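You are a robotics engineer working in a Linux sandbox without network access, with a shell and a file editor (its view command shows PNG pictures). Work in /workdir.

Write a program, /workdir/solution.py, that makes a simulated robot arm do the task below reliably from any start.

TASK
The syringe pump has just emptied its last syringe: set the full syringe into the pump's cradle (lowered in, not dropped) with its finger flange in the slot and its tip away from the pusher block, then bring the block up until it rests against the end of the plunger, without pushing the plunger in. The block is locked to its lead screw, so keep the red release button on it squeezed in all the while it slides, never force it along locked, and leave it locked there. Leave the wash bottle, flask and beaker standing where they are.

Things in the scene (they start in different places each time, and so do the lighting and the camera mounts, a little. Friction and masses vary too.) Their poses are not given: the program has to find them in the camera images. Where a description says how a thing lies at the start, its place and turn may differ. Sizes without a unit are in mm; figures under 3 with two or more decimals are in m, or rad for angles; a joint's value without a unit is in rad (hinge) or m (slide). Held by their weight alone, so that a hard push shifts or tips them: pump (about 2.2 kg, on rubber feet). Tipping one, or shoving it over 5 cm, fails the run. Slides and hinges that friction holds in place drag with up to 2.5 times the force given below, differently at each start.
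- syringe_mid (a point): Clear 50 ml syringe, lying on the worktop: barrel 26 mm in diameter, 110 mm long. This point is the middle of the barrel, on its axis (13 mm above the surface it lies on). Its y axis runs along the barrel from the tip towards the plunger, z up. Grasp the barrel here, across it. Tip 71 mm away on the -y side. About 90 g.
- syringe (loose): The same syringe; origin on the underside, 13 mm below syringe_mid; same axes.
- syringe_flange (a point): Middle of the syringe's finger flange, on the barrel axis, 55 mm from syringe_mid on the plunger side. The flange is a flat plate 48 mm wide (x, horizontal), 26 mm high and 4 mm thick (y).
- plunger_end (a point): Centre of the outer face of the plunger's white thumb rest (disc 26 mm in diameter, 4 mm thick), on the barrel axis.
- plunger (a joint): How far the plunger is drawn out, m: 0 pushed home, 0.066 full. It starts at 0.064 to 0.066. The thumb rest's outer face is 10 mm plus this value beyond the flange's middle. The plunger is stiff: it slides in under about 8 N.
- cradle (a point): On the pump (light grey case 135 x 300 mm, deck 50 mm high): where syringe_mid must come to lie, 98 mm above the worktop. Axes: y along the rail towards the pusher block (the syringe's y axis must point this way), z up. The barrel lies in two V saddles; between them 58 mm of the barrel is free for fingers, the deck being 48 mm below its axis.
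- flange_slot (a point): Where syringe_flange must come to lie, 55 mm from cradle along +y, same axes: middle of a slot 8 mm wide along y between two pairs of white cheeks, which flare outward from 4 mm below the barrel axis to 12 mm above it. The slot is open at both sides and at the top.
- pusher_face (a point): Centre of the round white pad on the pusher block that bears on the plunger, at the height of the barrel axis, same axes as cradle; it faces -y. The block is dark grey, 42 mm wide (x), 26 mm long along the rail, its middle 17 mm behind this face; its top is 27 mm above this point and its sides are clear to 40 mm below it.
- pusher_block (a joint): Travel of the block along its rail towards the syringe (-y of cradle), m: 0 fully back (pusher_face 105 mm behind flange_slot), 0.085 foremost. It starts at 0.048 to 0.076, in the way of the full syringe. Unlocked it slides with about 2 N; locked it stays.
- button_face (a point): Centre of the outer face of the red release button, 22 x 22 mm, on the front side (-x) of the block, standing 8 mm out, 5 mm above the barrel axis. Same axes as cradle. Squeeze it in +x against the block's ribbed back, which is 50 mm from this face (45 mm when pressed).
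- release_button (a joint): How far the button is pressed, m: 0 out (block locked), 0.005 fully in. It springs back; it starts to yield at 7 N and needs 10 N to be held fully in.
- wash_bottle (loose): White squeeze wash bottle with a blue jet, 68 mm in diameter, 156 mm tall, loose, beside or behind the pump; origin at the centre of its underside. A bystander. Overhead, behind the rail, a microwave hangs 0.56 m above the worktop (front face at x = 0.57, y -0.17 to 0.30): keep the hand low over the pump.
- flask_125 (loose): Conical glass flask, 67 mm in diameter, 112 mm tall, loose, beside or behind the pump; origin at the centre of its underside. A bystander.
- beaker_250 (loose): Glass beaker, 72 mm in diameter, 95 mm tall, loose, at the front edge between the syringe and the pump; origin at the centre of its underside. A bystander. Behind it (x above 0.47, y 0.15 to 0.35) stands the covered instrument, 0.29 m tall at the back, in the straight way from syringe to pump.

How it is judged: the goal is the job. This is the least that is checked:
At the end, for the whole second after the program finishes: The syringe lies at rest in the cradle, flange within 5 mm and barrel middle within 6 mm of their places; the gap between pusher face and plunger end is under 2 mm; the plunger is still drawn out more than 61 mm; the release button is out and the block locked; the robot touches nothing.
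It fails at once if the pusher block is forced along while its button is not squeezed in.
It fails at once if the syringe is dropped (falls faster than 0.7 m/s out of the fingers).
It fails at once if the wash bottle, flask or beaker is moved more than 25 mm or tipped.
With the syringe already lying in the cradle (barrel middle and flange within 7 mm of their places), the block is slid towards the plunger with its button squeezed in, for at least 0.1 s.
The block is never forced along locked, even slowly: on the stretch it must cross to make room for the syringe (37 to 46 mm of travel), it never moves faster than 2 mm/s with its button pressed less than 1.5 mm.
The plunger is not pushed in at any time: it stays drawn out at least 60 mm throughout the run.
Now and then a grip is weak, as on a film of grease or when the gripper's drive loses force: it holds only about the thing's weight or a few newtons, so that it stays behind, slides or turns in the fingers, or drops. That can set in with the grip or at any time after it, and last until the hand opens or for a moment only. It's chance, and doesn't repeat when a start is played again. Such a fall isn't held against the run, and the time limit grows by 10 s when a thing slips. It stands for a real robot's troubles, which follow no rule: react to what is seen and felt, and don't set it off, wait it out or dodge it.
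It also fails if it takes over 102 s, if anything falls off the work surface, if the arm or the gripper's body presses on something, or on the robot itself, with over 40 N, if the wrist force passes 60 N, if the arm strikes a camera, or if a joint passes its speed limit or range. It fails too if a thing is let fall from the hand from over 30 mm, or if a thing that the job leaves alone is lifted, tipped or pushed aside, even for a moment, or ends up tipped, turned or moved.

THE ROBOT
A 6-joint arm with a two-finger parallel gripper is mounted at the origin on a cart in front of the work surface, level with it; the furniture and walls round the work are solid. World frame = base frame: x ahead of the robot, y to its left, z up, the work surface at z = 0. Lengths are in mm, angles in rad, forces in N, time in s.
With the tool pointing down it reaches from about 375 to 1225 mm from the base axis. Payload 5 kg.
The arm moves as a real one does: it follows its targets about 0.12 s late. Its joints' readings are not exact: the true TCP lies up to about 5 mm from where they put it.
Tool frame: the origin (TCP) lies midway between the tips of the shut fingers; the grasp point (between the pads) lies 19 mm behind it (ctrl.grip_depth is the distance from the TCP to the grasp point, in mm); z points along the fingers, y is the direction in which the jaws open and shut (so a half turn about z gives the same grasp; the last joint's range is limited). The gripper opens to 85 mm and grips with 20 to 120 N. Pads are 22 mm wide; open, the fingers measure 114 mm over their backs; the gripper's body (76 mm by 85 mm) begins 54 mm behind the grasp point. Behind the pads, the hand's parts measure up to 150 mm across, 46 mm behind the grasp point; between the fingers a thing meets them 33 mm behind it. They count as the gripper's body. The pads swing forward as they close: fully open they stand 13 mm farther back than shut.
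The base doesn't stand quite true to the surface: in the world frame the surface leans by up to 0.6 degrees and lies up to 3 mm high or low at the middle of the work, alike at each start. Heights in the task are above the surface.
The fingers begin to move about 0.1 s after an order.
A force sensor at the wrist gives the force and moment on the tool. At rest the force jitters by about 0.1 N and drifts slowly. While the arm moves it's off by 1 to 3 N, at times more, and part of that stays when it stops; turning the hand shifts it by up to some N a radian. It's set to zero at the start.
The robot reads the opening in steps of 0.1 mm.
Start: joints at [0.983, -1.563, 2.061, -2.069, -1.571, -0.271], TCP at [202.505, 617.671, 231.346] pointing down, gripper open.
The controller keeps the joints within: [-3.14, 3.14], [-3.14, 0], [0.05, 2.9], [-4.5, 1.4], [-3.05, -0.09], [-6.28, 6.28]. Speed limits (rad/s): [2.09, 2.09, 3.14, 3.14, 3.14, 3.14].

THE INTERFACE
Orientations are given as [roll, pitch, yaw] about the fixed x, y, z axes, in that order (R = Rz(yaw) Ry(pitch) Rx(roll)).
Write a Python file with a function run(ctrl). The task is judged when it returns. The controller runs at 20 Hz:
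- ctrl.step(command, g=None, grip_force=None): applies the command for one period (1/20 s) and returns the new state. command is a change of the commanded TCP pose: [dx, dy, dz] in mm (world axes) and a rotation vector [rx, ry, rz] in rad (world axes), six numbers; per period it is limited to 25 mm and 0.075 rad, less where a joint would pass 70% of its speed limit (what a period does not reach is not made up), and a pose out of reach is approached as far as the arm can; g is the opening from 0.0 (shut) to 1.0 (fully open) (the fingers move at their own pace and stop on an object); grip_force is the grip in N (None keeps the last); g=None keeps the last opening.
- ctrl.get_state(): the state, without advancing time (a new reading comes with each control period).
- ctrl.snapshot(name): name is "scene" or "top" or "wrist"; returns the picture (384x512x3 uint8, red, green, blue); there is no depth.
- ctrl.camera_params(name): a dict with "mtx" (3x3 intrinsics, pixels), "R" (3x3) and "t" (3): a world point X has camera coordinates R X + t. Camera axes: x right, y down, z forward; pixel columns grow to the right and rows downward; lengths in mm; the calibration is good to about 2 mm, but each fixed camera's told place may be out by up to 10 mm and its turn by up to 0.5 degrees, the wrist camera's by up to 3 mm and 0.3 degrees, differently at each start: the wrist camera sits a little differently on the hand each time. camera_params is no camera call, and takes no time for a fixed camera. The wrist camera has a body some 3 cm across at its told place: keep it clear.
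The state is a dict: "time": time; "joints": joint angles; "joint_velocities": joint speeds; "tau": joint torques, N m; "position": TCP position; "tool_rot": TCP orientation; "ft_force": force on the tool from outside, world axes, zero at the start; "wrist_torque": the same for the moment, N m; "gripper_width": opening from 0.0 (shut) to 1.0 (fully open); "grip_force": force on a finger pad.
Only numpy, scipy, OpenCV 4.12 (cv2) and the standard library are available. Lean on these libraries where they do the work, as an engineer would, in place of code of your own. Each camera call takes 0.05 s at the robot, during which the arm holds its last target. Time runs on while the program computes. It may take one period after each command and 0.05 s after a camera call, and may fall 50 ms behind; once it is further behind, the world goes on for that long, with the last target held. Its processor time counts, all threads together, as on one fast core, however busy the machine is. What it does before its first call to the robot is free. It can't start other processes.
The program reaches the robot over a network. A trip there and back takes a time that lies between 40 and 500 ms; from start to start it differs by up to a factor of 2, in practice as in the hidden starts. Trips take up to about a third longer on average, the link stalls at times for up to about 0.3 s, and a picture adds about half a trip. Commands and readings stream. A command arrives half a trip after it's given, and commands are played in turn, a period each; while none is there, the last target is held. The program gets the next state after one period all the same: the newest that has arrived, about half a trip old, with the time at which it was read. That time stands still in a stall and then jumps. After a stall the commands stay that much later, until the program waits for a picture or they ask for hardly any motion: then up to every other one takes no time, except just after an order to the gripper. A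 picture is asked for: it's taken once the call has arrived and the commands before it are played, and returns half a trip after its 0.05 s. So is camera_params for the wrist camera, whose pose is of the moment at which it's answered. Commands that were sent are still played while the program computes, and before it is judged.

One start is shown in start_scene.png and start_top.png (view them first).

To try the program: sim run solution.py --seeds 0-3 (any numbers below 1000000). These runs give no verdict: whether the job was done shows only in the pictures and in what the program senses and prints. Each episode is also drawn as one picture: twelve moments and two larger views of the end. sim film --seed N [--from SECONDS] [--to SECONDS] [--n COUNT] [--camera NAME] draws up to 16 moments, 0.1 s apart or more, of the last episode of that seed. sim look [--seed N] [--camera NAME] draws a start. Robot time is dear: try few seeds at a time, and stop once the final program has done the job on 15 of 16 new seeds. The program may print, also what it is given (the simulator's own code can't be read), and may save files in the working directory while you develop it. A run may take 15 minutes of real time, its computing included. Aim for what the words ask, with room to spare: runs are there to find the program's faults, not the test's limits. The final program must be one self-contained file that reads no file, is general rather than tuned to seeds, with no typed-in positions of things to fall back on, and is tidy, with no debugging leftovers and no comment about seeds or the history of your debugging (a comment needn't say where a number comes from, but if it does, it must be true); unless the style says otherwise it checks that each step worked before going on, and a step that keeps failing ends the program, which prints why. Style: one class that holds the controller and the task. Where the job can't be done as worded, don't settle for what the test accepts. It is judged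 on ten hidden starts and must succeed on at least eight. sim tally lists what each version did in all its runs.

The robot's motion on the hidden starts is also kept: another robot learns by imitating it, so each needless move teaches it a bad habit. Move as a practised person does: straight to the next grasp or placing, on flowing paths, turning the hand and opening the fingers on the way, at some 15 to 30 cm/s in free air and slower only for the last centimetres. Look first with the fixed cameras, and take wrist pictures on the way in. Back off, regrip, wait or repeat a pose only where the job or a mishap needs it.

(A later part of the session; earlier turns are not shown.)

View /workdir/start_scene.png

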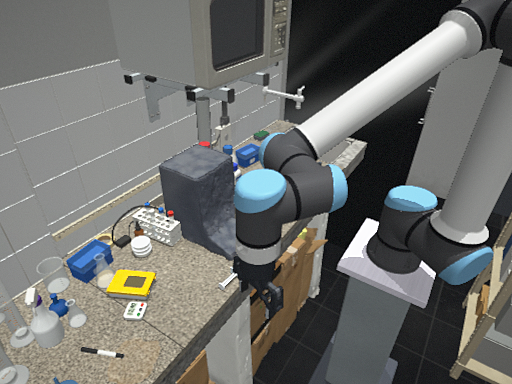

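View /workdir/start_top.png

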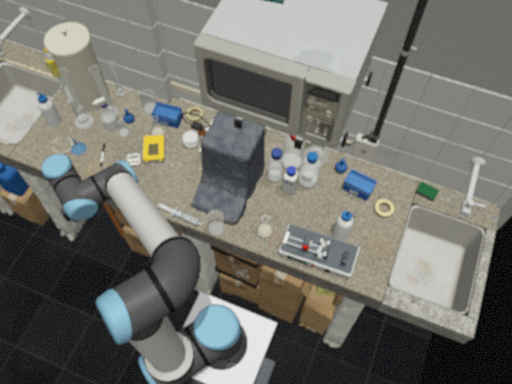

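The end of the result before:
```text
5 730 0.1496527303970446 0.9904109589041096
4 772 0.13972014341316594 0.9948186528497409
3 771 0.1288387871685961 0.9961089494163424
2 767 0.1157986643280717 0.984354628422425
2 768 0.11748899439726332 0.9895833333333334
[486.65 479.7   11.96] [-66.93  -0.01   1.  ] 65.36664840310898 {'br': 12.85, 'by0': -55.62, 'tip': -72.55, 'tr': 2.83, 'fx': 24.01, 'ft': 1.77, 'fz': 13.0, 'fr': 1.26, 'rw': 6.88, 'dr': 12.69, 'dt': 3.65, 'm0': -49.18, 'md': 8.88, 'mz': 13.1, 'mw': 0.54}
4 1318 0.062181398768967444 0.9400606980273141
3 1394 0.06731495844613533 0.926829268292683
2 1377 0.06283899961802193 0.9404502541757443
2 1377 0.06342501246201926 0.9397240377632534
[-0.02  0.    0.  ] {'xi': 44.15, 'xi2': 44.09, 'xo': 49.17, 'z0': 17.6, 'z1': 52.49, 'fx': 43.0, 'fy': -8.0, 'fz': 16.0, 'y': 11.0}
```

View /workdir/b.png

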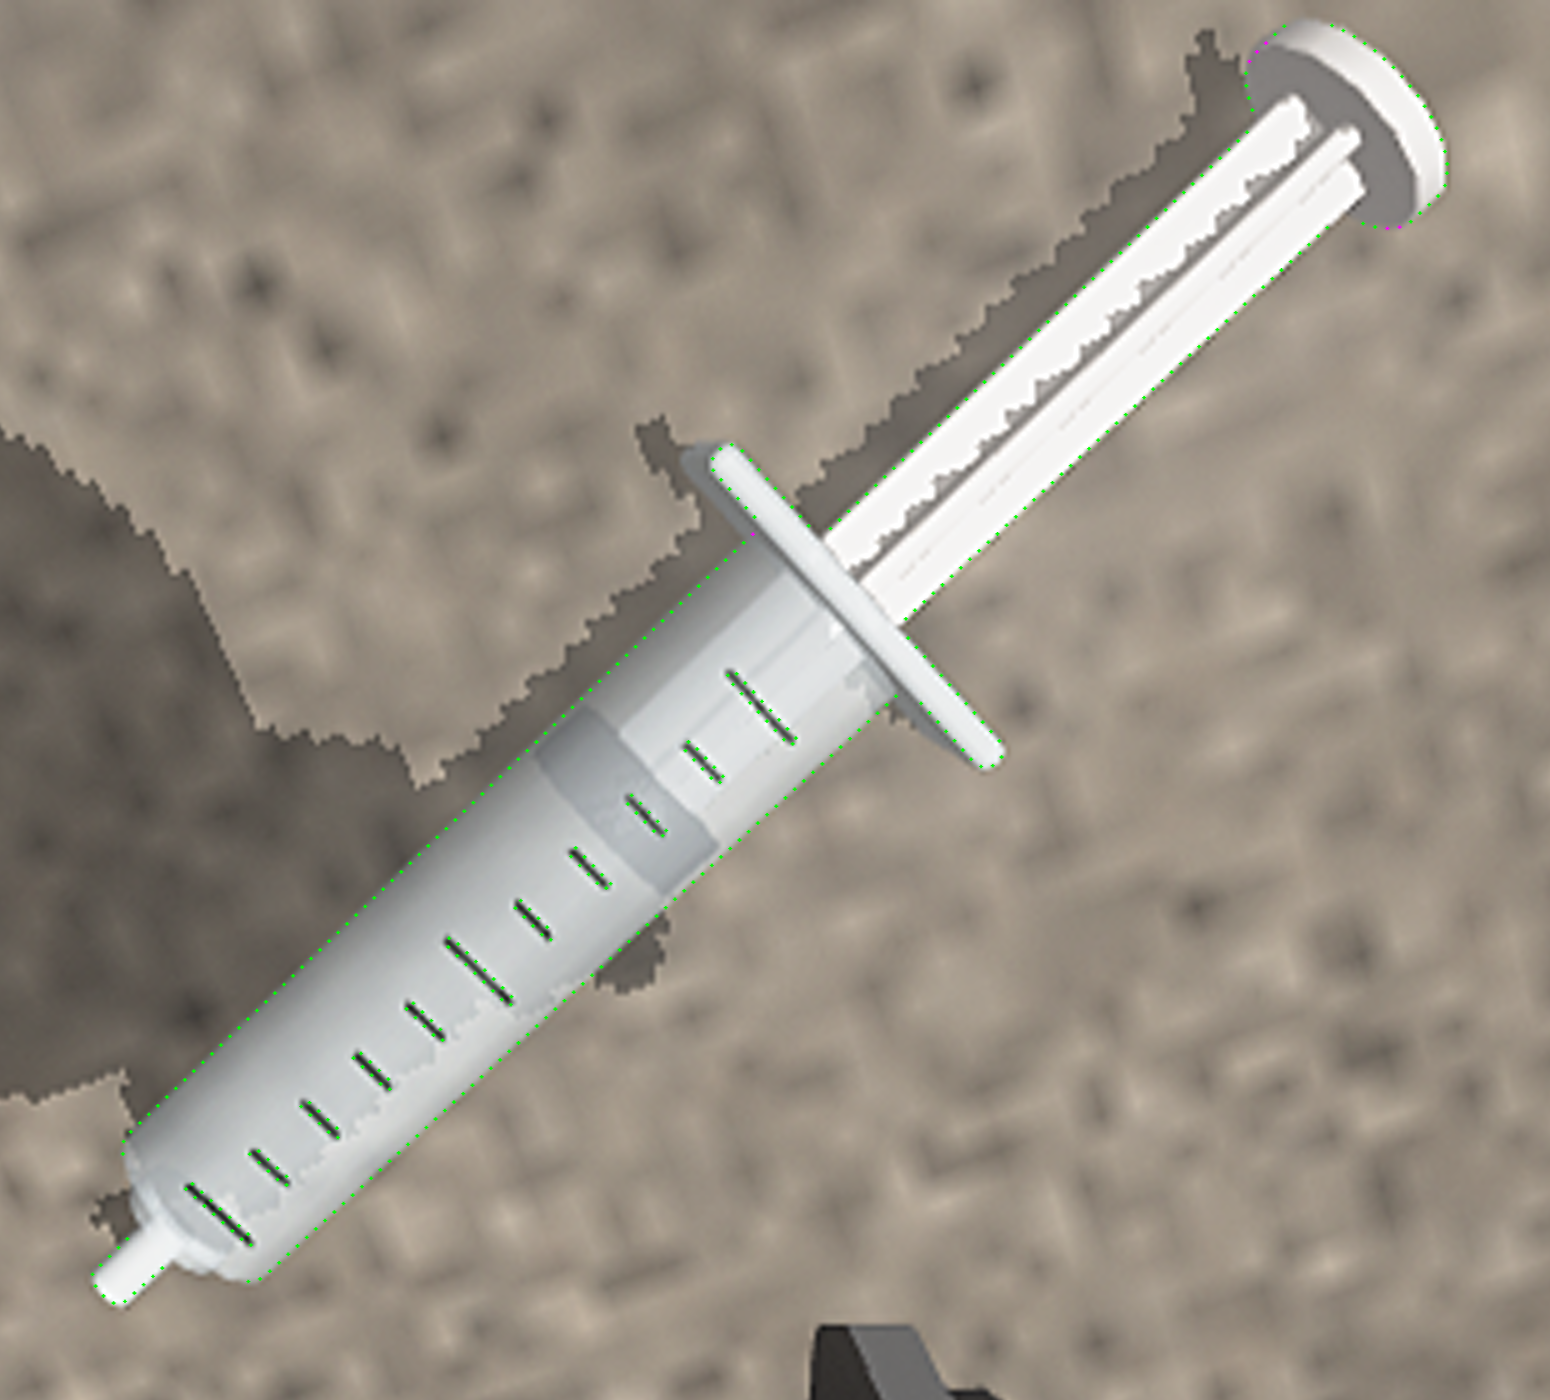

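```bash
cd /workdir; cat > solution.py <<'E'
"""Load a full syringe into a syringe pump and bring the pusher block up to its plunger.

Units are mm, rad, N and s. A pose is [x, y, z, yaw, pitch, roll]: turns about z, then the
body's own x and y. Pump, syringe and hand share one convention: y along the barrel towards
the plunger, z up. The hand's origin is the TCP, its jaws move along x, and its camera is on
the +y side. A pump's or syringe's pose has a seventh entry: block travel or plunger draw.
"""
import itertools
from collections import namedtuple

import cv2
import numpy as np
from scipy.ndimage import uniform_filter1d
from scipy.optimize import least_squares
from scipy.spatial.transform import Rotation

PERIOD = 0.05
FULL_OPENING = 85.0
TOOL_IN_HAND = np.array([[0.0, 1, 0], [1, 0, 0], [0, 0, -1]])
IMAGE_SIZE = np.array([512, 384])

BARREL_RADIUS = 13.0
FLANGE_Y = 55.0            # from the barrel's middle, and the slot from the cradle
THUMB_Y = 65.0             # thumb rest's outer face with the plunger pushed home
CRADLE_Z = 98.0
FACE_Y = 160.0             # pusher face at zero travel
BLOCK_MIDDLE = 17.0        # behind the pusher face
PRESSED_WIDTH = 45.0       # over the block with its button fully in
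ROOMY_TRAVEL = 17.0        # leaves 12 mm behind a full plunger

CRUISE_Z = 195.0           # TCP above the bystanders, wrist below the microwave
LANE_X = 455.0             # passes in front of the covered instrument ...
LANE_Y = (130.0, 340.0)    # ... along this stretch
BENCH = ((380.0, 760.0), (-560.0, 700.0))

SPEED = 280.0
ACCELERATION = 700.0
TURN_RADIUS = 220.0        # mm of path that one radian counts for
TRIES = 4

# A convex piece of a model. Its outline is sought in the picture as a fall of `channel` from
# inside to outside, except where the pieces named in `hidden_by` cover or adjoin it.
Part = namedtuple("Part", "points channel hidden_by", defaults=(None, ()))
View = namedtuple("View", "channels mtx R t")


# ---------------------------------------------------------------- geometry

def rotation(pose):
    return Rotation.from_euler("ZXY", pose[3:6]).as_matrix()


def to_world(pose, points):
    return np.asarray(points, float) @ rotation(pose).T + pose[:3]


def to_local(pose, points):
    return (np.asarray(points, float) - pose[:3]) @ rotation(pose)


def make_pose(position, matrix):
    return np.r_[position, Rotation.from_matrix(matrix).as_euler("ZXY")]


def shifted(pose, x=0.0, y=0.0, z=0.0):
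    """The pose moved along its own axes."""
    return np.r_[to_world(pose, (x, y, z)), pose[3:6]]


def at_height(pose, z):
    return np.r_[pose[:2], z, pose[3:6]]


def relative(frame, pose):
    return make_pose(to_local(frame, pose[:3]), rotation(frame).T @ rotation(pose))


def compose(frame, pose):
    return make_pose(to_world(frame, pose[:3]), rotation(frame) @ rotation(pose))


def plan_path(waypoints, speed, end_speed, slow_zone):
    """One pose per period along the waypoints, with corners rounded and a gentle arrival."""
    weight = np.r_[1, 1, 1, [TURN_RADIUS] * 3]
    knots = np.array(waypoints) * weight
    knots = knots[np.r_[True, np.linalg.norm(np.diff(knots, axis=0), axis=1) > 1e-3]]
    if len(knots) < 2:
        return knots / weight
    u = np.linspace(0, 1, 30)[:, None]
    curve = [knots[:1]]
    for before, corner, after in zip(knots, knots[1:], knots[2:]):
        a, b = (leg * min(0.49, 60 / np.linalg.norm(leg)) for leg in (before - corner, after - corner))
        curve.append(corner + (1 - u) ** 2 * a + u ** 2 * b)
    curve = np.vstack(curve + [knots[-1:]])
    along = np.r_[0, np.cumsum(np.linalg.norm(np.diff(curve, axis=0), axis=1))]
    s, ds = np.linspace(0, along[-1], int(along[-1]) + 12, retstep=True)
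    curve = np.column_stack([np.interp(s, along, c) for c in curve.T])

    bend = np.linalg.norm(np.gradient(np.gradient(curve, ds, axis=0), ds, axis=0), axis=1)
    limit = np.minimum(speed, np.sqrt(ACCELERATION / (bend + 1e-9)))
    limit[s >= s[-1] - slow_zone] = min(end_speed, speed)
    limit[[0, -1]] = 0
    gain = 2 * ACCELERATION * s
    forward = np.minimum.accumulate(limit ** 2 - gain) + gain
    backward = np.minimum.accumulate((limit ** 2 + gain)[::-1])[::-1] - gain
    v = np.sqrt(np.minimum(forward, backward).clip(0))
    times = np.r_[0, np.cumsum(2 * ds / (v[1:] + v[:-1]))]
    timed = np.interp(np.arange(0, times[-1] + 2 * PERIOD, PERIOD), times, s)
    timed = uniform_filter1d(timed, 3, mode="nearest")
    return np.column_stack([np.interp(timed, s, c) for c in curve.T]) / weight


# ---------------------------------------------------------------- models

def corners(xs, ys, zs):
    return np.array(list(itertools.product(xs, ys, zs)), float)


SPOKES = np.delete(corners(*[(-1, 0, 1)] * 3), 13, axis=0)
SPOKES /= np.linalg.norm(SPOKES, axis=1, keepdims=True)


def rounded(core, radius):
    return (np.asarray(core, float)[:, None] + radius * SPOKES).reshape(-1, 3)


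def rounded_box(xs, ys, zs, radius):
    return rounded(corners(*[(lo + radius, hi - radius) for lo, hi in (xs, ys, zs)]), radius)


def cylinder(ys, radius):
    angles = np.linspace(0, 2 * np.pi, 32, endpoint=False)
    return np.array([(radius * np.cos(a), y, radius * np.sin(a)) for y in ys for a in angles])


HAND = ("finger-1", "finger1", "link-1", "link1", "palm")
SYRINGE = ("barrel", "flange", "stem", "thumb")
CHEEKS = {
    f"cheek{sx}{sy}": Part(
        rounded([(sx * x, FLANGE_Y + sy * y, z) for x in (17.4, 30.6) for y, z in ((15.5, 7.9), (6.1, -2.1))], 2.3),
        "light", ("post",) + SYRINGE + HAND)
    for sx in (-1, 1) for sy in (-1, 1)}
PUMP_PARTS = {
    "deck": Part(corners((-46.1, 76.9), (-77.2, 210.8), (-50.3,)), "dark",
                 ("block", "button", "end", "saddle", *CHEEKS) + SYRINGE + HAND),
    "post": Part(corners((-31, 31), (46, 64), (-48, -6))),
    "end": Part(corners((-26, 26), (194, 212), (-48, -10))),
    "saddle": Part(corners((-28, 28), (-50, -28), (-48, 0))),
    **CHEEKS}
BLOCK_PARTS = {   # y counts from the pusher face
    "block": Part(rounded_box((-21, 21), (4, 30), (-40, 27), 3)),
    "block top": Part(rounded_box((-21, 21), (4, 30), (17, 27), 3)),
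    "pad": Part(cylinder((0.15, 3.85), 15.6), "light", ("block top", "thumb") + HAND),
    "button": Part(rounded_box((-29.5, -15), (5.7, 28.1), (-6.3, 16.1), 3.2), "red", ("block",) + HAND)}
BARREL_PARTS = {
    "barrel": Part(cylinder((-55, 53), 12.85), "clear", ("flange", "cone", "tip") + HAND),
    "cone": Part(np.vstack([cylinder((-55,), 11), cylinder((-61,), 5)])),
    "tip": Part(cylinder((-71.7, -58), 2.85), "clear", ("barrel", "cone") + HAND),
    "flange": Part(rounded_box((-23.85, 23.85), (53.2, 56.8), (9, 13), 1.3), "clear", ("barrel", "stem") + HAND),
    **{f"mark{i}": Part(corners((-3, 3) if i % 5 else (-5.5, 5.5), -48.5 + 8.82 * i + np.array([-0.45, 0.45]), (13.1,)),
                        "dark", HAND) for i in range(11)}}
STEM = corners((-6.85, 6.85), (-70, -4), (-1, 1))   # y counts from the thumb rest's outer face
THUMB = cylinder((-3.85, -0.15), 12.75)
FINGER_SIDES = {  # the bright side of each fully open finger, as the wrist camera sees it
    side: Part(corners((side * 44.15, side * 49.17), (11,), (17.6, 51.3)), "log") for side in (-1, 1)}


def placed(parts, pose):
    matrix = rotation(pose)
    return {name: part._replace(points=part.points @ matrix.T + pose[:3]) for name, part in parts.items()}


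def pump_model(pump):
    return placed(PUMP_PARTS, pump) | placed(BLOCK_PARTS, shifted(pump, y=FACE_Y - pump[6]))


def syringe_model(syringe):
    end = (0, THUMB_Y + syringe[6], 0)
    plunger = {"stem": Part(STEM + end, "clear", ("flange", "barrel", "thumb") + HAND),
               "thumb": Part(THUMB + end, "clear", ("stem", "pad", "block top") + HAND)}
    return placed(BARREL_PARTS | plunger, syringe)


def hand_model(hand, opening):
    half, rise = opening / 2, 13 * (opening / FULL_OPENING) ** 2.5
    parts = {"palm": Part(corners((-45, 45), (-38, 30), (72, 90)))}
    for side in (-1, 1):
        parts[f"finger{side}"] = Part(corners((side * (half - 1), side * (half + 9)), (-12, 12), (rise, rise + 50)))
        parts[f"link{side}"] = Part(corners((side * (half + 2), side * (half + 32)), (-16, 16), (rise + 36, 75)))
    return placed(parts, hand)


def masks_only(parts):
    return {name: Part(part.points) for name, part in parts.items()}


# Templates for the coarse search: layers of (channel, height, plan view), where a plan view
# is rectangles (x0, x1, y0, y1, sign) painted in order.
PUMP_TEMPLATE = (
    ("dark", CRADLE_Z - 50, ((-54, 85, -85, 219, -1), (-45, 76, -76, 210, 1), (-30, 55, -55, 210, 0))),
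    ("light", CRADLE_Z, ((-33, 50, 15, 80, -1), (-15, 15, 15, 80, 0), (15, 33, 38, 72, 1), (-33, -15, 38, 72, 1))),
    ("red", CRADLE_Z + 10, ((-32, -21, 85, 180, 1),)))
SYRINGE_TEMPLATE = (
    ("clear", BARREL_RADIUS, ((-30, 30, -85, 145, -1), (-13, 13, -56, 55, 1), (-4, 4, -71, -56, 1),
                              (-25, 25, 51, 59, 1), (-8, 8, 55, 128, 1), (-13, 13, 125, 131, 1))),)


# ---------------------------------------------------------------- vision

def make_view(image, mtx, R, t):
    red, green, blue = cv2.split(image.astype(np.float32))
    channels = {"light": red / 130, "dark": -red / 130, "log": np.log(red + 10),
                "red": (1.2 * (red - green) / (red + green + 20)), "clear": (blue - 0.6 * red) / 60}
    return View(channels, np.asarray(mtx), np.asarray(R), np.asarray(t))


def project(view, points):
    pixels = (points @ view.R.T + view.t) @ view.mtx.T
    return pixels[..., :2] / pixels[..., 2:]


def sample(view, channel, pixels):
    return cv2.remap(view.channels[channel], pixels.astype(np.float32), None, cv2.INTER_LINEAR,
                     borderMode=cv2.BORDER_REPLICATE)


def match_template(view, template, region, yaws, step, lift=0.0):
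    """The best [x, y, yaw] of a template's origin within a region of the bench, and its score."""
    reach = int(max(np.abs(np.array(plan)[:, :4]).max() for _, _, plan in template) / step) + 4
    xs, ys = (lo + step * np.arange(-reach, int((hi - lo) / step) + reach + 1) for lo, hi in region)
    x, y = np.meshgrid(*[step * np.arange(-reach, reach + 1)] * 2)
    layers = []
    for channel, height, plan in template:
        ground = np.dstack(np.meshgrid(xs, ys) + (np.full((len(ys), len(xs)), height + lift),))
        kernel = np.zeros(x.shape, np.float32)
        for x0, x1, y0, y1, sign in plan:
            kernel[(x0 <= x) & (x <= x1) & (y0 <= y) & (y <= y1)] = sign
        for signed in (kernel > 0, kernel < 0):
            kernel[signed] /= max(signed.sum(), 1)
        layers.append((sample(view, channel, project(view, ground)), kernel))
    found = []
    for yaw in yaws:
        turn = cv2.getRotationMatrix2D((reach, reach), -np.degrees(yaw), 1)
        scores = sum(cv2.matchTemplate(picture, cv2.warpAffine(kernel, turn, kernel.shape), cv2.TM_CCORR)
                     for picture, kernel in layers)
        _, score, _, (column, row) = cv2.minMaxLoc(scores)
        found.append((score, xs[column + reach], ys[row + reach], yaw))
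    score, *place = max(found)
    return np.array(place), score


def around(pose, margin):
    return [(c - margin, c + margin) for c in pose[:2]]


def find_travel(view, pump):
    """The block's travel, from where along the rail the button's red shows."""
    travels = np.arange(-5.0, 91.0)
    top = corners((-28, -26.5, -25), BLOCK_MIDDLE + np.arange(-11, 12), (14,))
    points = top + np.outer(FACE_Y - travels, (0, 1, 0))[:, None]
    redness = sample(view, "red", project(view, to_world(pump, points))).mean(axis=1)
    return travels[redness >= 0.9 * redness.max()].mean() if redness.max() > 0 else pump[6]


def outline(view, parts):
    """Points along the parts' visible outlines: their part, the two model points they lie
    between, the share of the way between these, their pixel and their outward normal."""
    pixels = project(view, np.vstack([part.points for part in parts.values()]))
    ends = np.cumsum([0] + [len(part.points) for part in parts.values()])
    hulls = {name: lo + cv2.convexHull(pixels[lo:hi].astype(np.float32), returnPoints=False)[:, 0]
             for name, lo, hi in zip(parts, ends, ends[1:])}
    covers, found = {}, []
    for name, part in parts.items():
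        if part.channel is None:
            continue
        if part.hidden_by not in covers:
            cover = covers[part.hidden_by] = np.zeros(IMAGE_SIZE[::-1], np.uint8)
            for other in set(part.hidden_by) & set(parts):
                polygon = np.round(pixels[hulls[other]].clip(-5000, 5000) * 8).astype(np.int32)
                cv2.fillConvexPoly(cover, polygon, 1, shift=3)
                cv2.polylines(cover, [polygon], True, 1, 2, shift=3)
        a, b = hulls[name], np.roll(hulls[name], -1)
        side = pixels[b] - pixels[a]
        length = np.linalg.norm(side, axis=1) + 1e-9
        along = np.r_[0, np.cumsum(length)]
        s = np.arange(1.0, min(along[-1], 5000), 2.5)
        i = np.searchsorted(along, s) - 1
        share = ((s - along[i]) / length[i])[:, None]
        spot = pixels[a[i]] + share * side[i]
        normal = side[i, ::-1] * (1, -1) / length[i, None]
        column, row = np.round(spot).astype(int).clip(0, IMAGE_SIZE - 1).T
        seen = ((spot > 4) & (spot < IMAGE_SIZE - 5)).all(axis=1) & (covers[part.hidden_by][row, column] == 0)
        found.append([v[seen] for v in (np.full(len(s), name), a[i], b[i], share, spot, normal)])
    return [np.concatenate(v) for v in zip(*found)]


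def find_edges(view, channel, spots, normals, reach):
    """Offset along each normal to the steepest fall of the channel, or NaN where there is none."""
    s = np.arange(-reach - 1, reach + 1.1, 0.5)
    lines = spots[:, None] + s[:, None] * normals[:, None]
    tangents = (normals[:, ::-1] * (1, -1))[:, None]
    profile = sum(sample(view, channel, lines + k * tangents) for k in (-1, 0, 1)) / 3
    fall = (profile[:, :-4] + profile[:, 1:-3] - profile[:, 3:-1] - profile[:, 4:]) / 2
    s = s[2:-2]
    best = (fall * (1 - 0.4 * (s / reach) ** 2))[:, 1:-1].argmax(axis=1) + 1
    before, peak, after = (fall[np.arange(len(best)), best + k] for k in (-1, 0, 1))
    fraction = 0.5 * (before - after) / np.minimum(before - 2 * peak + after, -1e-6)
    return np.where(peak > 0.11, s[best] + 0.5 * fraction.clip(-1, 1), np.nan)


def fit_model(view, model, guess, spread, masks=None, reaches=(8, 5, 3, 2)):
    """Refine a model's parameters, each known to about `spread`, until its outlines lie on the
    picture's edges. Also returns a function giving the share of some parts' outline that does."""
    def points(values):
        return np.vstack([part.points for part in model(values).values()])

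    values, spread = np.array(guess, float), np.array(spread, float)
    nudges = np.diag(spread)[spread > 0]
    total = np.zeros(len(nudges))
    for reach in reaches:
        parts = model(values) | masks_only(masks or {})
        names, a, b, share, spots, normals = outline(view, parts)
        channels = np.array([parts[name].channel for name in names.tolist()])
        offsets = np.zeros(len(names))
        for channel in set(channels):
            these = channels == channel
            offsets[these] = find_edges(view, channel, spots[these], normals[these], reach)
        moved = [project(view, p[a] * (1 - share) + p[b] * share)
                 for p in map(points, values + 1e-3 * np.vstack([0 * spread, nudges]))]
        slopes = np.column_stack([1e3 * ((m - moved[0]) * normals).sum(axis=1) for m in moved[1:]])
        found = ~np.isnan(offsets)
        A = np.vstack([slopes[found], 0.3 * np.eye(len(nudges))])
        wanted = np.r_[offsets[found], -0.3 * total]
        change = least_squares(lambda z: A @ z - wanted, 0 * total, lambda z: A, loss="cauchy",
                               f_scale=reach / 5, max_nfev=12, x_scale="jac").x
        total += change
        values += change @ nudges
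    on_edge = np.abs(offsets - slopes @ change) < 0.8

    def support(*prefixes):
        these = np.array([str(name).startswith(prefixes) for name in names], bool)
        return on_edge[these].sum() / max(these.sum(), 6)

    return values, support


# ---------------------------------------------------------------- the robot and its task

class SyringeLoader:
    def __init__(self, ctrl):
        self.ctrl = ctrl
        self.state = ctrl.get_state()
        self.target = self.hand    # the pose last commanded
        self.camera = None         # the wrist camera's matrix, and its R and t from the hand's frame
        self.pump = None
        self.syringe = None

    # ------------------------------------------------------------ senses

    @property
    def hand(self):
        tool = Rotation.from_euler("xyz", self.state["tool_rot"]).as_matrix()
        return make_pose(self.state["position"], tool @ TOOL_IN_HAND)

    @property
    def opening(self):
        return self.state["gripper_width"] * FULL_OPENING

    @property
    def force(self):
        return np.array(self.state["ft_force"])

    def top_view(self):
        params = self.ctrl.camera_params("top")
        return make_view(self.ctrl.snapshot("top"), params["mtx"], params["R"], params["t"])

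    def wrist_view(self):
        """A wrist picture, and the hand as it stands in it."""
        self.hold(2)
        image = self.ctrl.snapshot("wrist")
        self.state = self.ctrl.get_state()
        mtx, R, t = self.camera
        R = R @ rotation(self.hand).T
        return make_view(image, mtx, R, t - R @ self.hand[:3]), hand_model(self.hand, self.opening)

    # ------------------------------------------------------------ motion

    def step(self, pose, opening=None, grip=None):
        turn = Rotation.from_matrix(rotation(pose) @ rotation(self.target).T).as_rotvec()
        g = None if opening is None else opening / FULL_OPENING
        self.state = self.ctrl.step(np.r_[pose[:3] - self.target[:3], turn], g, grip)
        self.target = np.array(pose[:6])

    def hold(self, periods=1):
        for _ in range(periods):
            self.step(self.target)

    def wait_until(self, done, seconds):
        for _ in range(int(seconds / PERIOD)):
            if done():
                return True
            self.hold()
        return done()

    def move(self, *waypoints, speed=SPEED, end_speed=SPEED, slow_zone=0.0, opening=None, stop_if=None):
        """Follow the waypoints. Returns False if `stop_if` cut the move short."""
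        poses = np.array([self.target] + [w[:6] for w in waypoints])
        poses[:, 3] = np.unwrap(poses[:, 3])
        for pose in plan_path(poses, speed, end_speed, slow_zone):
            self.step(pose, opening)
            opening = None
            if stop_if and stop_if():
                return False
        return True

    def arrive(self, stop_if=lambda: False):
        """Wait for the readings to catch up with the commands. False if `stop_if` came true first."""
        self.wait_until(lambda: stop_if() or np.linalg.norm(self.hand[:3] - self.target[:3]) < 0.15, 1.0)
        return not stop_if()

    def squeeze(self, grip):
        """Close the fingers and wait until they have come to rest on something, or are shut."""
        start = self.opening
        self.step(self.target, 0.0, grip)
        widths = []

        def at_rest():
            widths.append((self.state["time"], self.opening))
            earlier = [w for t, w in widths if t <= self.state["time"] - 0.12]
            return bool(earlier) and self.opening < start - 3 and abs(earlier[-1] - self.opening) < 0.25

        self.wait_until(at_rest, 3.0)

    def release(self, opening):
        start = self.opening
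        self.step(self.target, opening)
        if not self.wait_until(lambda: self.opening > min(start + 7, opening - 1), 3.0):
            raise RuntimeError("the fingers do not open")

    # ------------------------------------------------------------ finding things

    def calibrate_wrist_camera(self):
        """Correct the camera's told place on the hand by where it sees the open fingers."""
        params = self.ctrl.camera_params("wrist")
        R = params["R"] @ rotation(self.hand)
        t = params["R"] @ self.hand[:3] + params["t"]
        view = make_view(self.ctrl.snapshot("wrist"), params["mtx"], R, t)
        shift, support = fit_model(view, lambda v: placed(FINGER_SIDES, np.r_[v, 0, 0, 0]), np.zeros(3), [2] * 3)
        print('cal', shift, support(""))
        self.camera = (params["mtx"], R, t + R @ shift)

    def spot_pump(self, view):
        (x, y, yaw), score = match_template(view, PUMP_TEMPLATE, BENCH, np.radians(np.arange(-40, 41, 4)), 5.0)
        self.pump = np.array([x, y, CRADLE_Z, yaw, 0, 0, 60])
        self.pump[6] = find_travel(view, self.pump)
        print('spot pump', self.pump, score)

    def spot_syringe(self, view):
        (x, y, yaw), score = match_template(view, SYRINGE_TEMPLATE, BENCH, np.radians(np.arange(-180, 180, 5)), 4.0)
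        self.syringe = np.array([x, y, BARREL_RADIUS, yaw, 0, 0, 65])
        print('spot syringe', self.syringe, score)

    def measure_pump(self, view, masks, search=False):
        guess = self.pump.copy()
        if search:
            yaws = guess[3] + np.radians(np.arange(-6, 6.1, 1.5))
            guess[[0, 1, 3]], _ = match_template(view, PUMP_TEMPLATE, around(guess, 40), yaws, 2.0)
        guess[6] = find_travel(view, guess)
        pump, support = fit_model(view, pump_model, guess, (3, 3, 3, 0.03, 0.002, 0.002, 3), masks)
        print('pump', pump, [support(k) for k in ('deck','cheek','button','pad')])
        self.pump = pump
        return True

    def measure_lying_syringe(self, view, masks):
        guess = self.syringe.copy()
        yaws = guess[3] + np.radians(np.arange(-10, 10.1, 2))
        guess[[0, 1, 3]], score = match_template(view, SYRINGE_TEMPLATE, around(guess, 45), yaws, 1.5)
        syringe, support = fit_model(view, syringe_model, guess, (3, 3, 3, 0.03, 0.003, 0.01, 1), masks, (6, 4, 3, 2))
        print('syringe', syringe, score, [support(k) for k in ('barrel','flange','mark','thumb')])
        self.syringe = syringe
        return True

    # ------------------------------------------------------------ the task

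    def block_grasp(self, travel):
        return shifted(self.pump, -1.5, FACE_Y - travel + BLOCK_MIDDLE, -14.0)

    def run(self):
        view = self.top_view()
        self.spot_pump(view)
        self.spot_syringe(view)
        self.calibrate_wrist_camera()
        self.move(at_height(self.block_grasp(self.pump[6]), CRUISE_Z))
        self.measure_pump(*self.wrist_view(), search=True)
        grasp = self.block_grasp(self.pump[6])
        self.move(shifted(grasp, z=55), grasp, opening=68, end_speed=80, slow_zone=10)
        self.squeeze(30)
        print('grip', self.opening, self.state['grip_force'], self.force, self.state['time'])
        self.move(self.block_grasp(ROOMY_TRAVEL), speed=60)
        self.release(66)
        self.measure_pump(*self.wrist_view())

        hover = np.r_[self.syringe[:2], 115, self.syringe[3:6]]
        lane = [np.r_[LANE_X, y, z, self.pump[3], 0, 0] for y, z in zip(LANE_Y, (CRUISE_Z, 170))]
        lane[1][3] = 0.4 * hover[3] + 0.6 * self.pump[3]
        self.move(at_height(self.target, CRUISE_Z + 10), *lane, hover)
        self.measure_lying_syringe(*self.wrist_view())
        grasp = shifted(np.r_[self.syringe[:4], 0, 0], z=-8)
        self.move(shifted(grasp, z=50), grasp, opening=50, end_speed=60, slow_zone=12)
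        self.squeeze(30)
        print('grip', self.opening, self.state['grip_force'], self.force, self.state['time'])
        held = np.r_[relative(grasp, self.syringe), self.syringe[6]]
        hover = shifted(self.pump, z=44)
        self.move(shifted(grasp, z=135), *lane[::-1], at_height(shifted(self.pump, y=70), CRUISE_Z), hover)
        view, masks = self.wrist_view()
        guess = np.r_[compose(self.hand, held), held[6]]
        syringe, support = fit_model(view, syringe_model, guess, (1, 3, 3, 0.01, 0.05, 0.05, 0), masks)
        held = relative(self.hand, syringe)
        print('held', held, [support(k) for k in ('barrel','flange','mark','thumb')])
        self.measure_pump(view, masks | syringe_model(syringe))
        seat = compose(shifted(self.pump, y=0.5), relative(np.r_[held[:5], 0], np.zeros(6)))
        self.move(shifted(seat, z=25), shifted(seat, z=1), end_speed=30, slow_zone=12)
        for k in range(6):
            self.arrive()
            self.hold(4)
            print('z', to_local(seat, self.hand[:3]), self.force, self.state['time'])
            if k == 0: f0 = self.force
            if self.force[2] - f0[2] > 3: break
            self.move(shifted(self.target, z=-0.5))
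        self.release(50)
        look = shifted(self.pump, y=65, z=45)
        self.move(shifted(self.target, z=35), look)
        gap = self.measure_gap()
        grasp = self.block_grasp(self.pump[6])
        self.move(shifted(grasp, z=50), grasp, opening=68, end_speed=80, slow_zone=10)
        self.squeeze(30)
        print('grip', self.opening, self.state['grip_force'], self.force, self.state['time'])
        self.move(shifted(grasp, y=-gap - 1), speed=30, end_speed=6, slow_zone=3)
        self.release(66)
        self.move(shifted(self.target, z=50), look)
        self.measure_gap()

    def measure_gap(self):
        view, masks = self.wrist_view()
        guess = np.r_[self.pump[:6], self.syringe[6]]
        self.measure_pump(view, masks | syringe_model(guess))
        guess = np.r_[self.pump[:6], self.syringe[6]]
        syringe, support = fit_model(view, syringe_model, guess, (1, 2, 1, 0.01, 0.01, 0.05, 1), masks | pump_model(self.pump))
        self.syringe = syringe
        gap = FACE_Y - self.pump[6] - to_local(self.pump, to_world(syringe, (0, THUMB_Y + syringe[6], 0)))[1]
        print('seated', relative(self.pump, syringe), syringe[6], 'gap', gap, [support(k) for k in ('barrel','flange','mark','thumb')])
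        return gap


def run(ctrl):
    try:
        SyringeLoader(ctrl).run()
    except RuntimeError as error:
        print("Stopped:", error)
E
cat > tail.py <<'E'

# ---- development logging
import pickle as _pk, time as _tm
np.set_printoptions(precision=3,suppress=True,linewidth=170,legacy='1.25')
class _Log:
    def __init__(s,c): s.c=c; s.steps=[]; s.pics=[]; s.fits=[]; s.grip_depth=c.grip_depth; s.params={}
    def step(s,cmd,g=None,grip_force=None):
        st=s.c.step(cmd,g,grip_force); s.steps.append((np.array(cmd),g,st)); return st
    def get_state(s): return s.c.get_state()
    def camera_params(s,n): s.params[n]=s.c.camera_params(n); return s.params[n]
    def snapshot(s,n):
        im=s.c.snapshot(n); s.pics.append((n,im,s.c.get_state(),len(s.steps))); return im
_run=run; _fit=fit_model
def run(ctrl):
    global fit_model
    L=_Log(ctrl)
    def fit_model(view,model,guess,spread,masks=None,*a,**k):
        v,sup=_fit(view,model,guess,spread,masks,*a,**k)
        L.fits.append(dict(pic=len(L.pics)-1,cam=(view.mtx,view.R,view.t),guess=np.array(guess),v=v,name=model.__name__,parts={k:tuple(p) for k,p in (model(v)|masks_only(masks or {})).items()}))
        return v,sup
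    try: _run(L)
    finally:
        f=f'd/r_{int(_tm.time()*1000)}.pkl'; print('log',f,'t',ctrl.get_state()['time'])
        _pk.dump(dict(steps=L.steps,pics=L.pics,fits=L.fits,params=L.params),open(f,'wb'))
E
cat > t_top.py <<'E'
import pickle,glob,time
from solution import *
np.set_printoptions(precision=2,suppress=True,linewidth=170,legacy='1.25')
D=[pickle.load(open(f,'rb')) for f in sorted(glob.glob('d/p0*'))]
L=[o['top'] for o in D]+[(cv2.imread(f)[...,::-1].copy(),D[0]['top'][1]) for f in sorted(glob.glob('pics/look_*.png'))]
ims=[]
S=SyringeLoader.__new__(SyringeLoader)
for im,p in L:
    v=make_view(im,p['mtx'],p['R'],p['t']); t=time.process_time(); S.spot_pump(v); t1=time.process_time(); S.spot_syringe(v); print(t1-t,time.process_time()-t1)
    o=cv2.resize(im,None,fx=2,fy=2,interpolation=2)
    for P in (pump_model(S.pump),syringe_model(S.syringe)):
        for k in ('deck','button','barrel','flange','thumb'):
            if k in P: cv2.polylines(o,[cv2.convexHull(((project(v,P[k].points)+.5)*2-.5).round().astype(np.int32))],True,(0,255,0))
    ims.append(o[290:600,270:790,::-1])
while len(ims)%4: ims.append(ims[0]*0)
cv2.imwrite('a.png',np.vstack([np.hstack(ims[i:i+4]) for i in range(0,len(ims),4)]))
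class C:
    def __init__(s,o): s.o=o
    def camera_params(s,n): return s.o[n][1]
    def snapshot(s,n): return s.o[n][0]
    def get_state(s): return s.o['s']
for o in D: SyringeLoader(C(o)).calibrate_wrist_camera()
E
OMP_NUM_THREADS=1 python3 t_top.py
```

View /workdir/a.png

```text
spot pump [ 555.   -295.     98.      0.21    0.      0.     56.  ] 0.7900469303131104
spot syringe [480.   500.    13.    -1.13   0.     0.    65.  ] 0.49813538789749146
0.06797101200000011 0.077990801
spot pump [ 490.   -345.     98.     -0.07    0.      0.     73.  ] 0.8520340323448181
spot syringe [568.   696.    13.    -2.71   0.     0.    65.  ] 0.5147196054458618
0.06431304999999998 0.06236400799999997
spot pump [ 475. -335.   98.    0.    0.    0.   52.] 0.8487159013748169
spot syringe [452. 400.  13.   0.   0.   0.  65.] 0.4812137484550476
0.059524755999999956 0.0639315800000001
spot pump [ 520.   -410.     98.      0.14    0.      0.     50.  ] 0.8224749565124512
spot syringe [548.   692.    13.    -2.71   0.     0.    65.  ] 0.5345615148544312
0.06473470000000003 0.06650436100000001
spot pump [ 445.   -345.     98.      0.07    0.      0.     55.5 ] 0.7982876300811768
spot syringe [496.   700.    13.    -2.71   0.     0.    65.  ] 0.5224794149398804
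0.06961418399999997 0.06544017000000002
spot pump [ 570.   -295.     98.      0.21    0.      0.     48.5 ] 0.6495121121406555
spot syringe [572.   700.    13.    -2.79   0.     0.    65.  ] 0.5108991861343384
0.06528485000000006 0.06382521899999993
spot pump [ 520.   -215.     98.      0.21    0.      0.     67.  ] 0.8330820798873901
spot syringe [ 752.   -204.     13.     -1.75    0.      0.     65.  ] 0.558722972869873
0.05704207300000008 0.05932732499999993
spot pump [ 450.   -290.     98.     -0.07    0.      0.     67.  ] 0.6239854693412781
spot syringe [544.   700.    13.    -2.88   0.     0.    65.  ] 0.5062998533248901
0.062992779 0.06487836000000002
spot pump [695.  410.   98.    0.    0.    0.   51.5] 0.6943947076797485
spot syringe [516.   696.    13.    -2.79   0.     0.    65.  ] 0.5500162243843079
0.06462222900000003 0.06818017300000001
spot pump [750.  415.   98.    0.    0.    0.   36.5] 0.615058958530426
spot syringe [556.   700.    13.    -0.44   0.     0.    65.  ] 0.4318154454231262
0.06424031900000005 0.062116098000000175
spot pump [ 485.  -285.    98.     0.     0.     0.    59.5] 0.8349069356918335
spot syringe [492.   696.    13.    -0.35   0.     0.    65.  ] 0.46313804388046265
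0.059170495999999684 0.06554722000000002
spot pump [ 450.   -250.     98.      0.21    0.      0.     76.5 ] 0.7723701000213623
spot syringe [412.   428.    13.    -0.44   0.     0.    65.  ] 0.5296895503997803
0.06158724700000029 0.059935276999999676
spot pump [720.  385.   98.    0.    0.    0.   45.4] 0.7324603796005249
spot syringe [556.   688.    13.    -2.88   0.     0.    65.  ] 0.534734308719635
0.05882929499999978 0.06689179200000028
spot pump [ 455. -360.   98.    0.    0.    0.   64.] 0.821757435798645
spot syringe [480.   464.    13.     0.44   0.     0.    65.  ] 0.4952741265296936
0.06154890699999971 0.0573297140000002
spot pump [700.  410.   98.    0.    0.    0.   51.5] 0.7709499001502991
spot syringe [528.   700.    13.    -2.79   0.     0.    65.  ] 0.5699528455734253
0.05874948500000032 0.06586283999999987
spot pump [720. 415.  98.   0.   0.   0.  63.] 0.7385086417198181
spot syringe [556.   700.    13.    -2.79   0.     0.    65.  ] 0.5318562984466553
0.06367370900000013 0.06924250399999998
cal [-1.66  0.01  0.3 ] 0.9166666666666666
cal [ 1.37 -0.4   0.42] 0.9015151515151515
cal [ 0.6  -0.97 -0.52] 0.8769230769230769
cal [0.45 1.41 0.86] 0.8863636363636364
```

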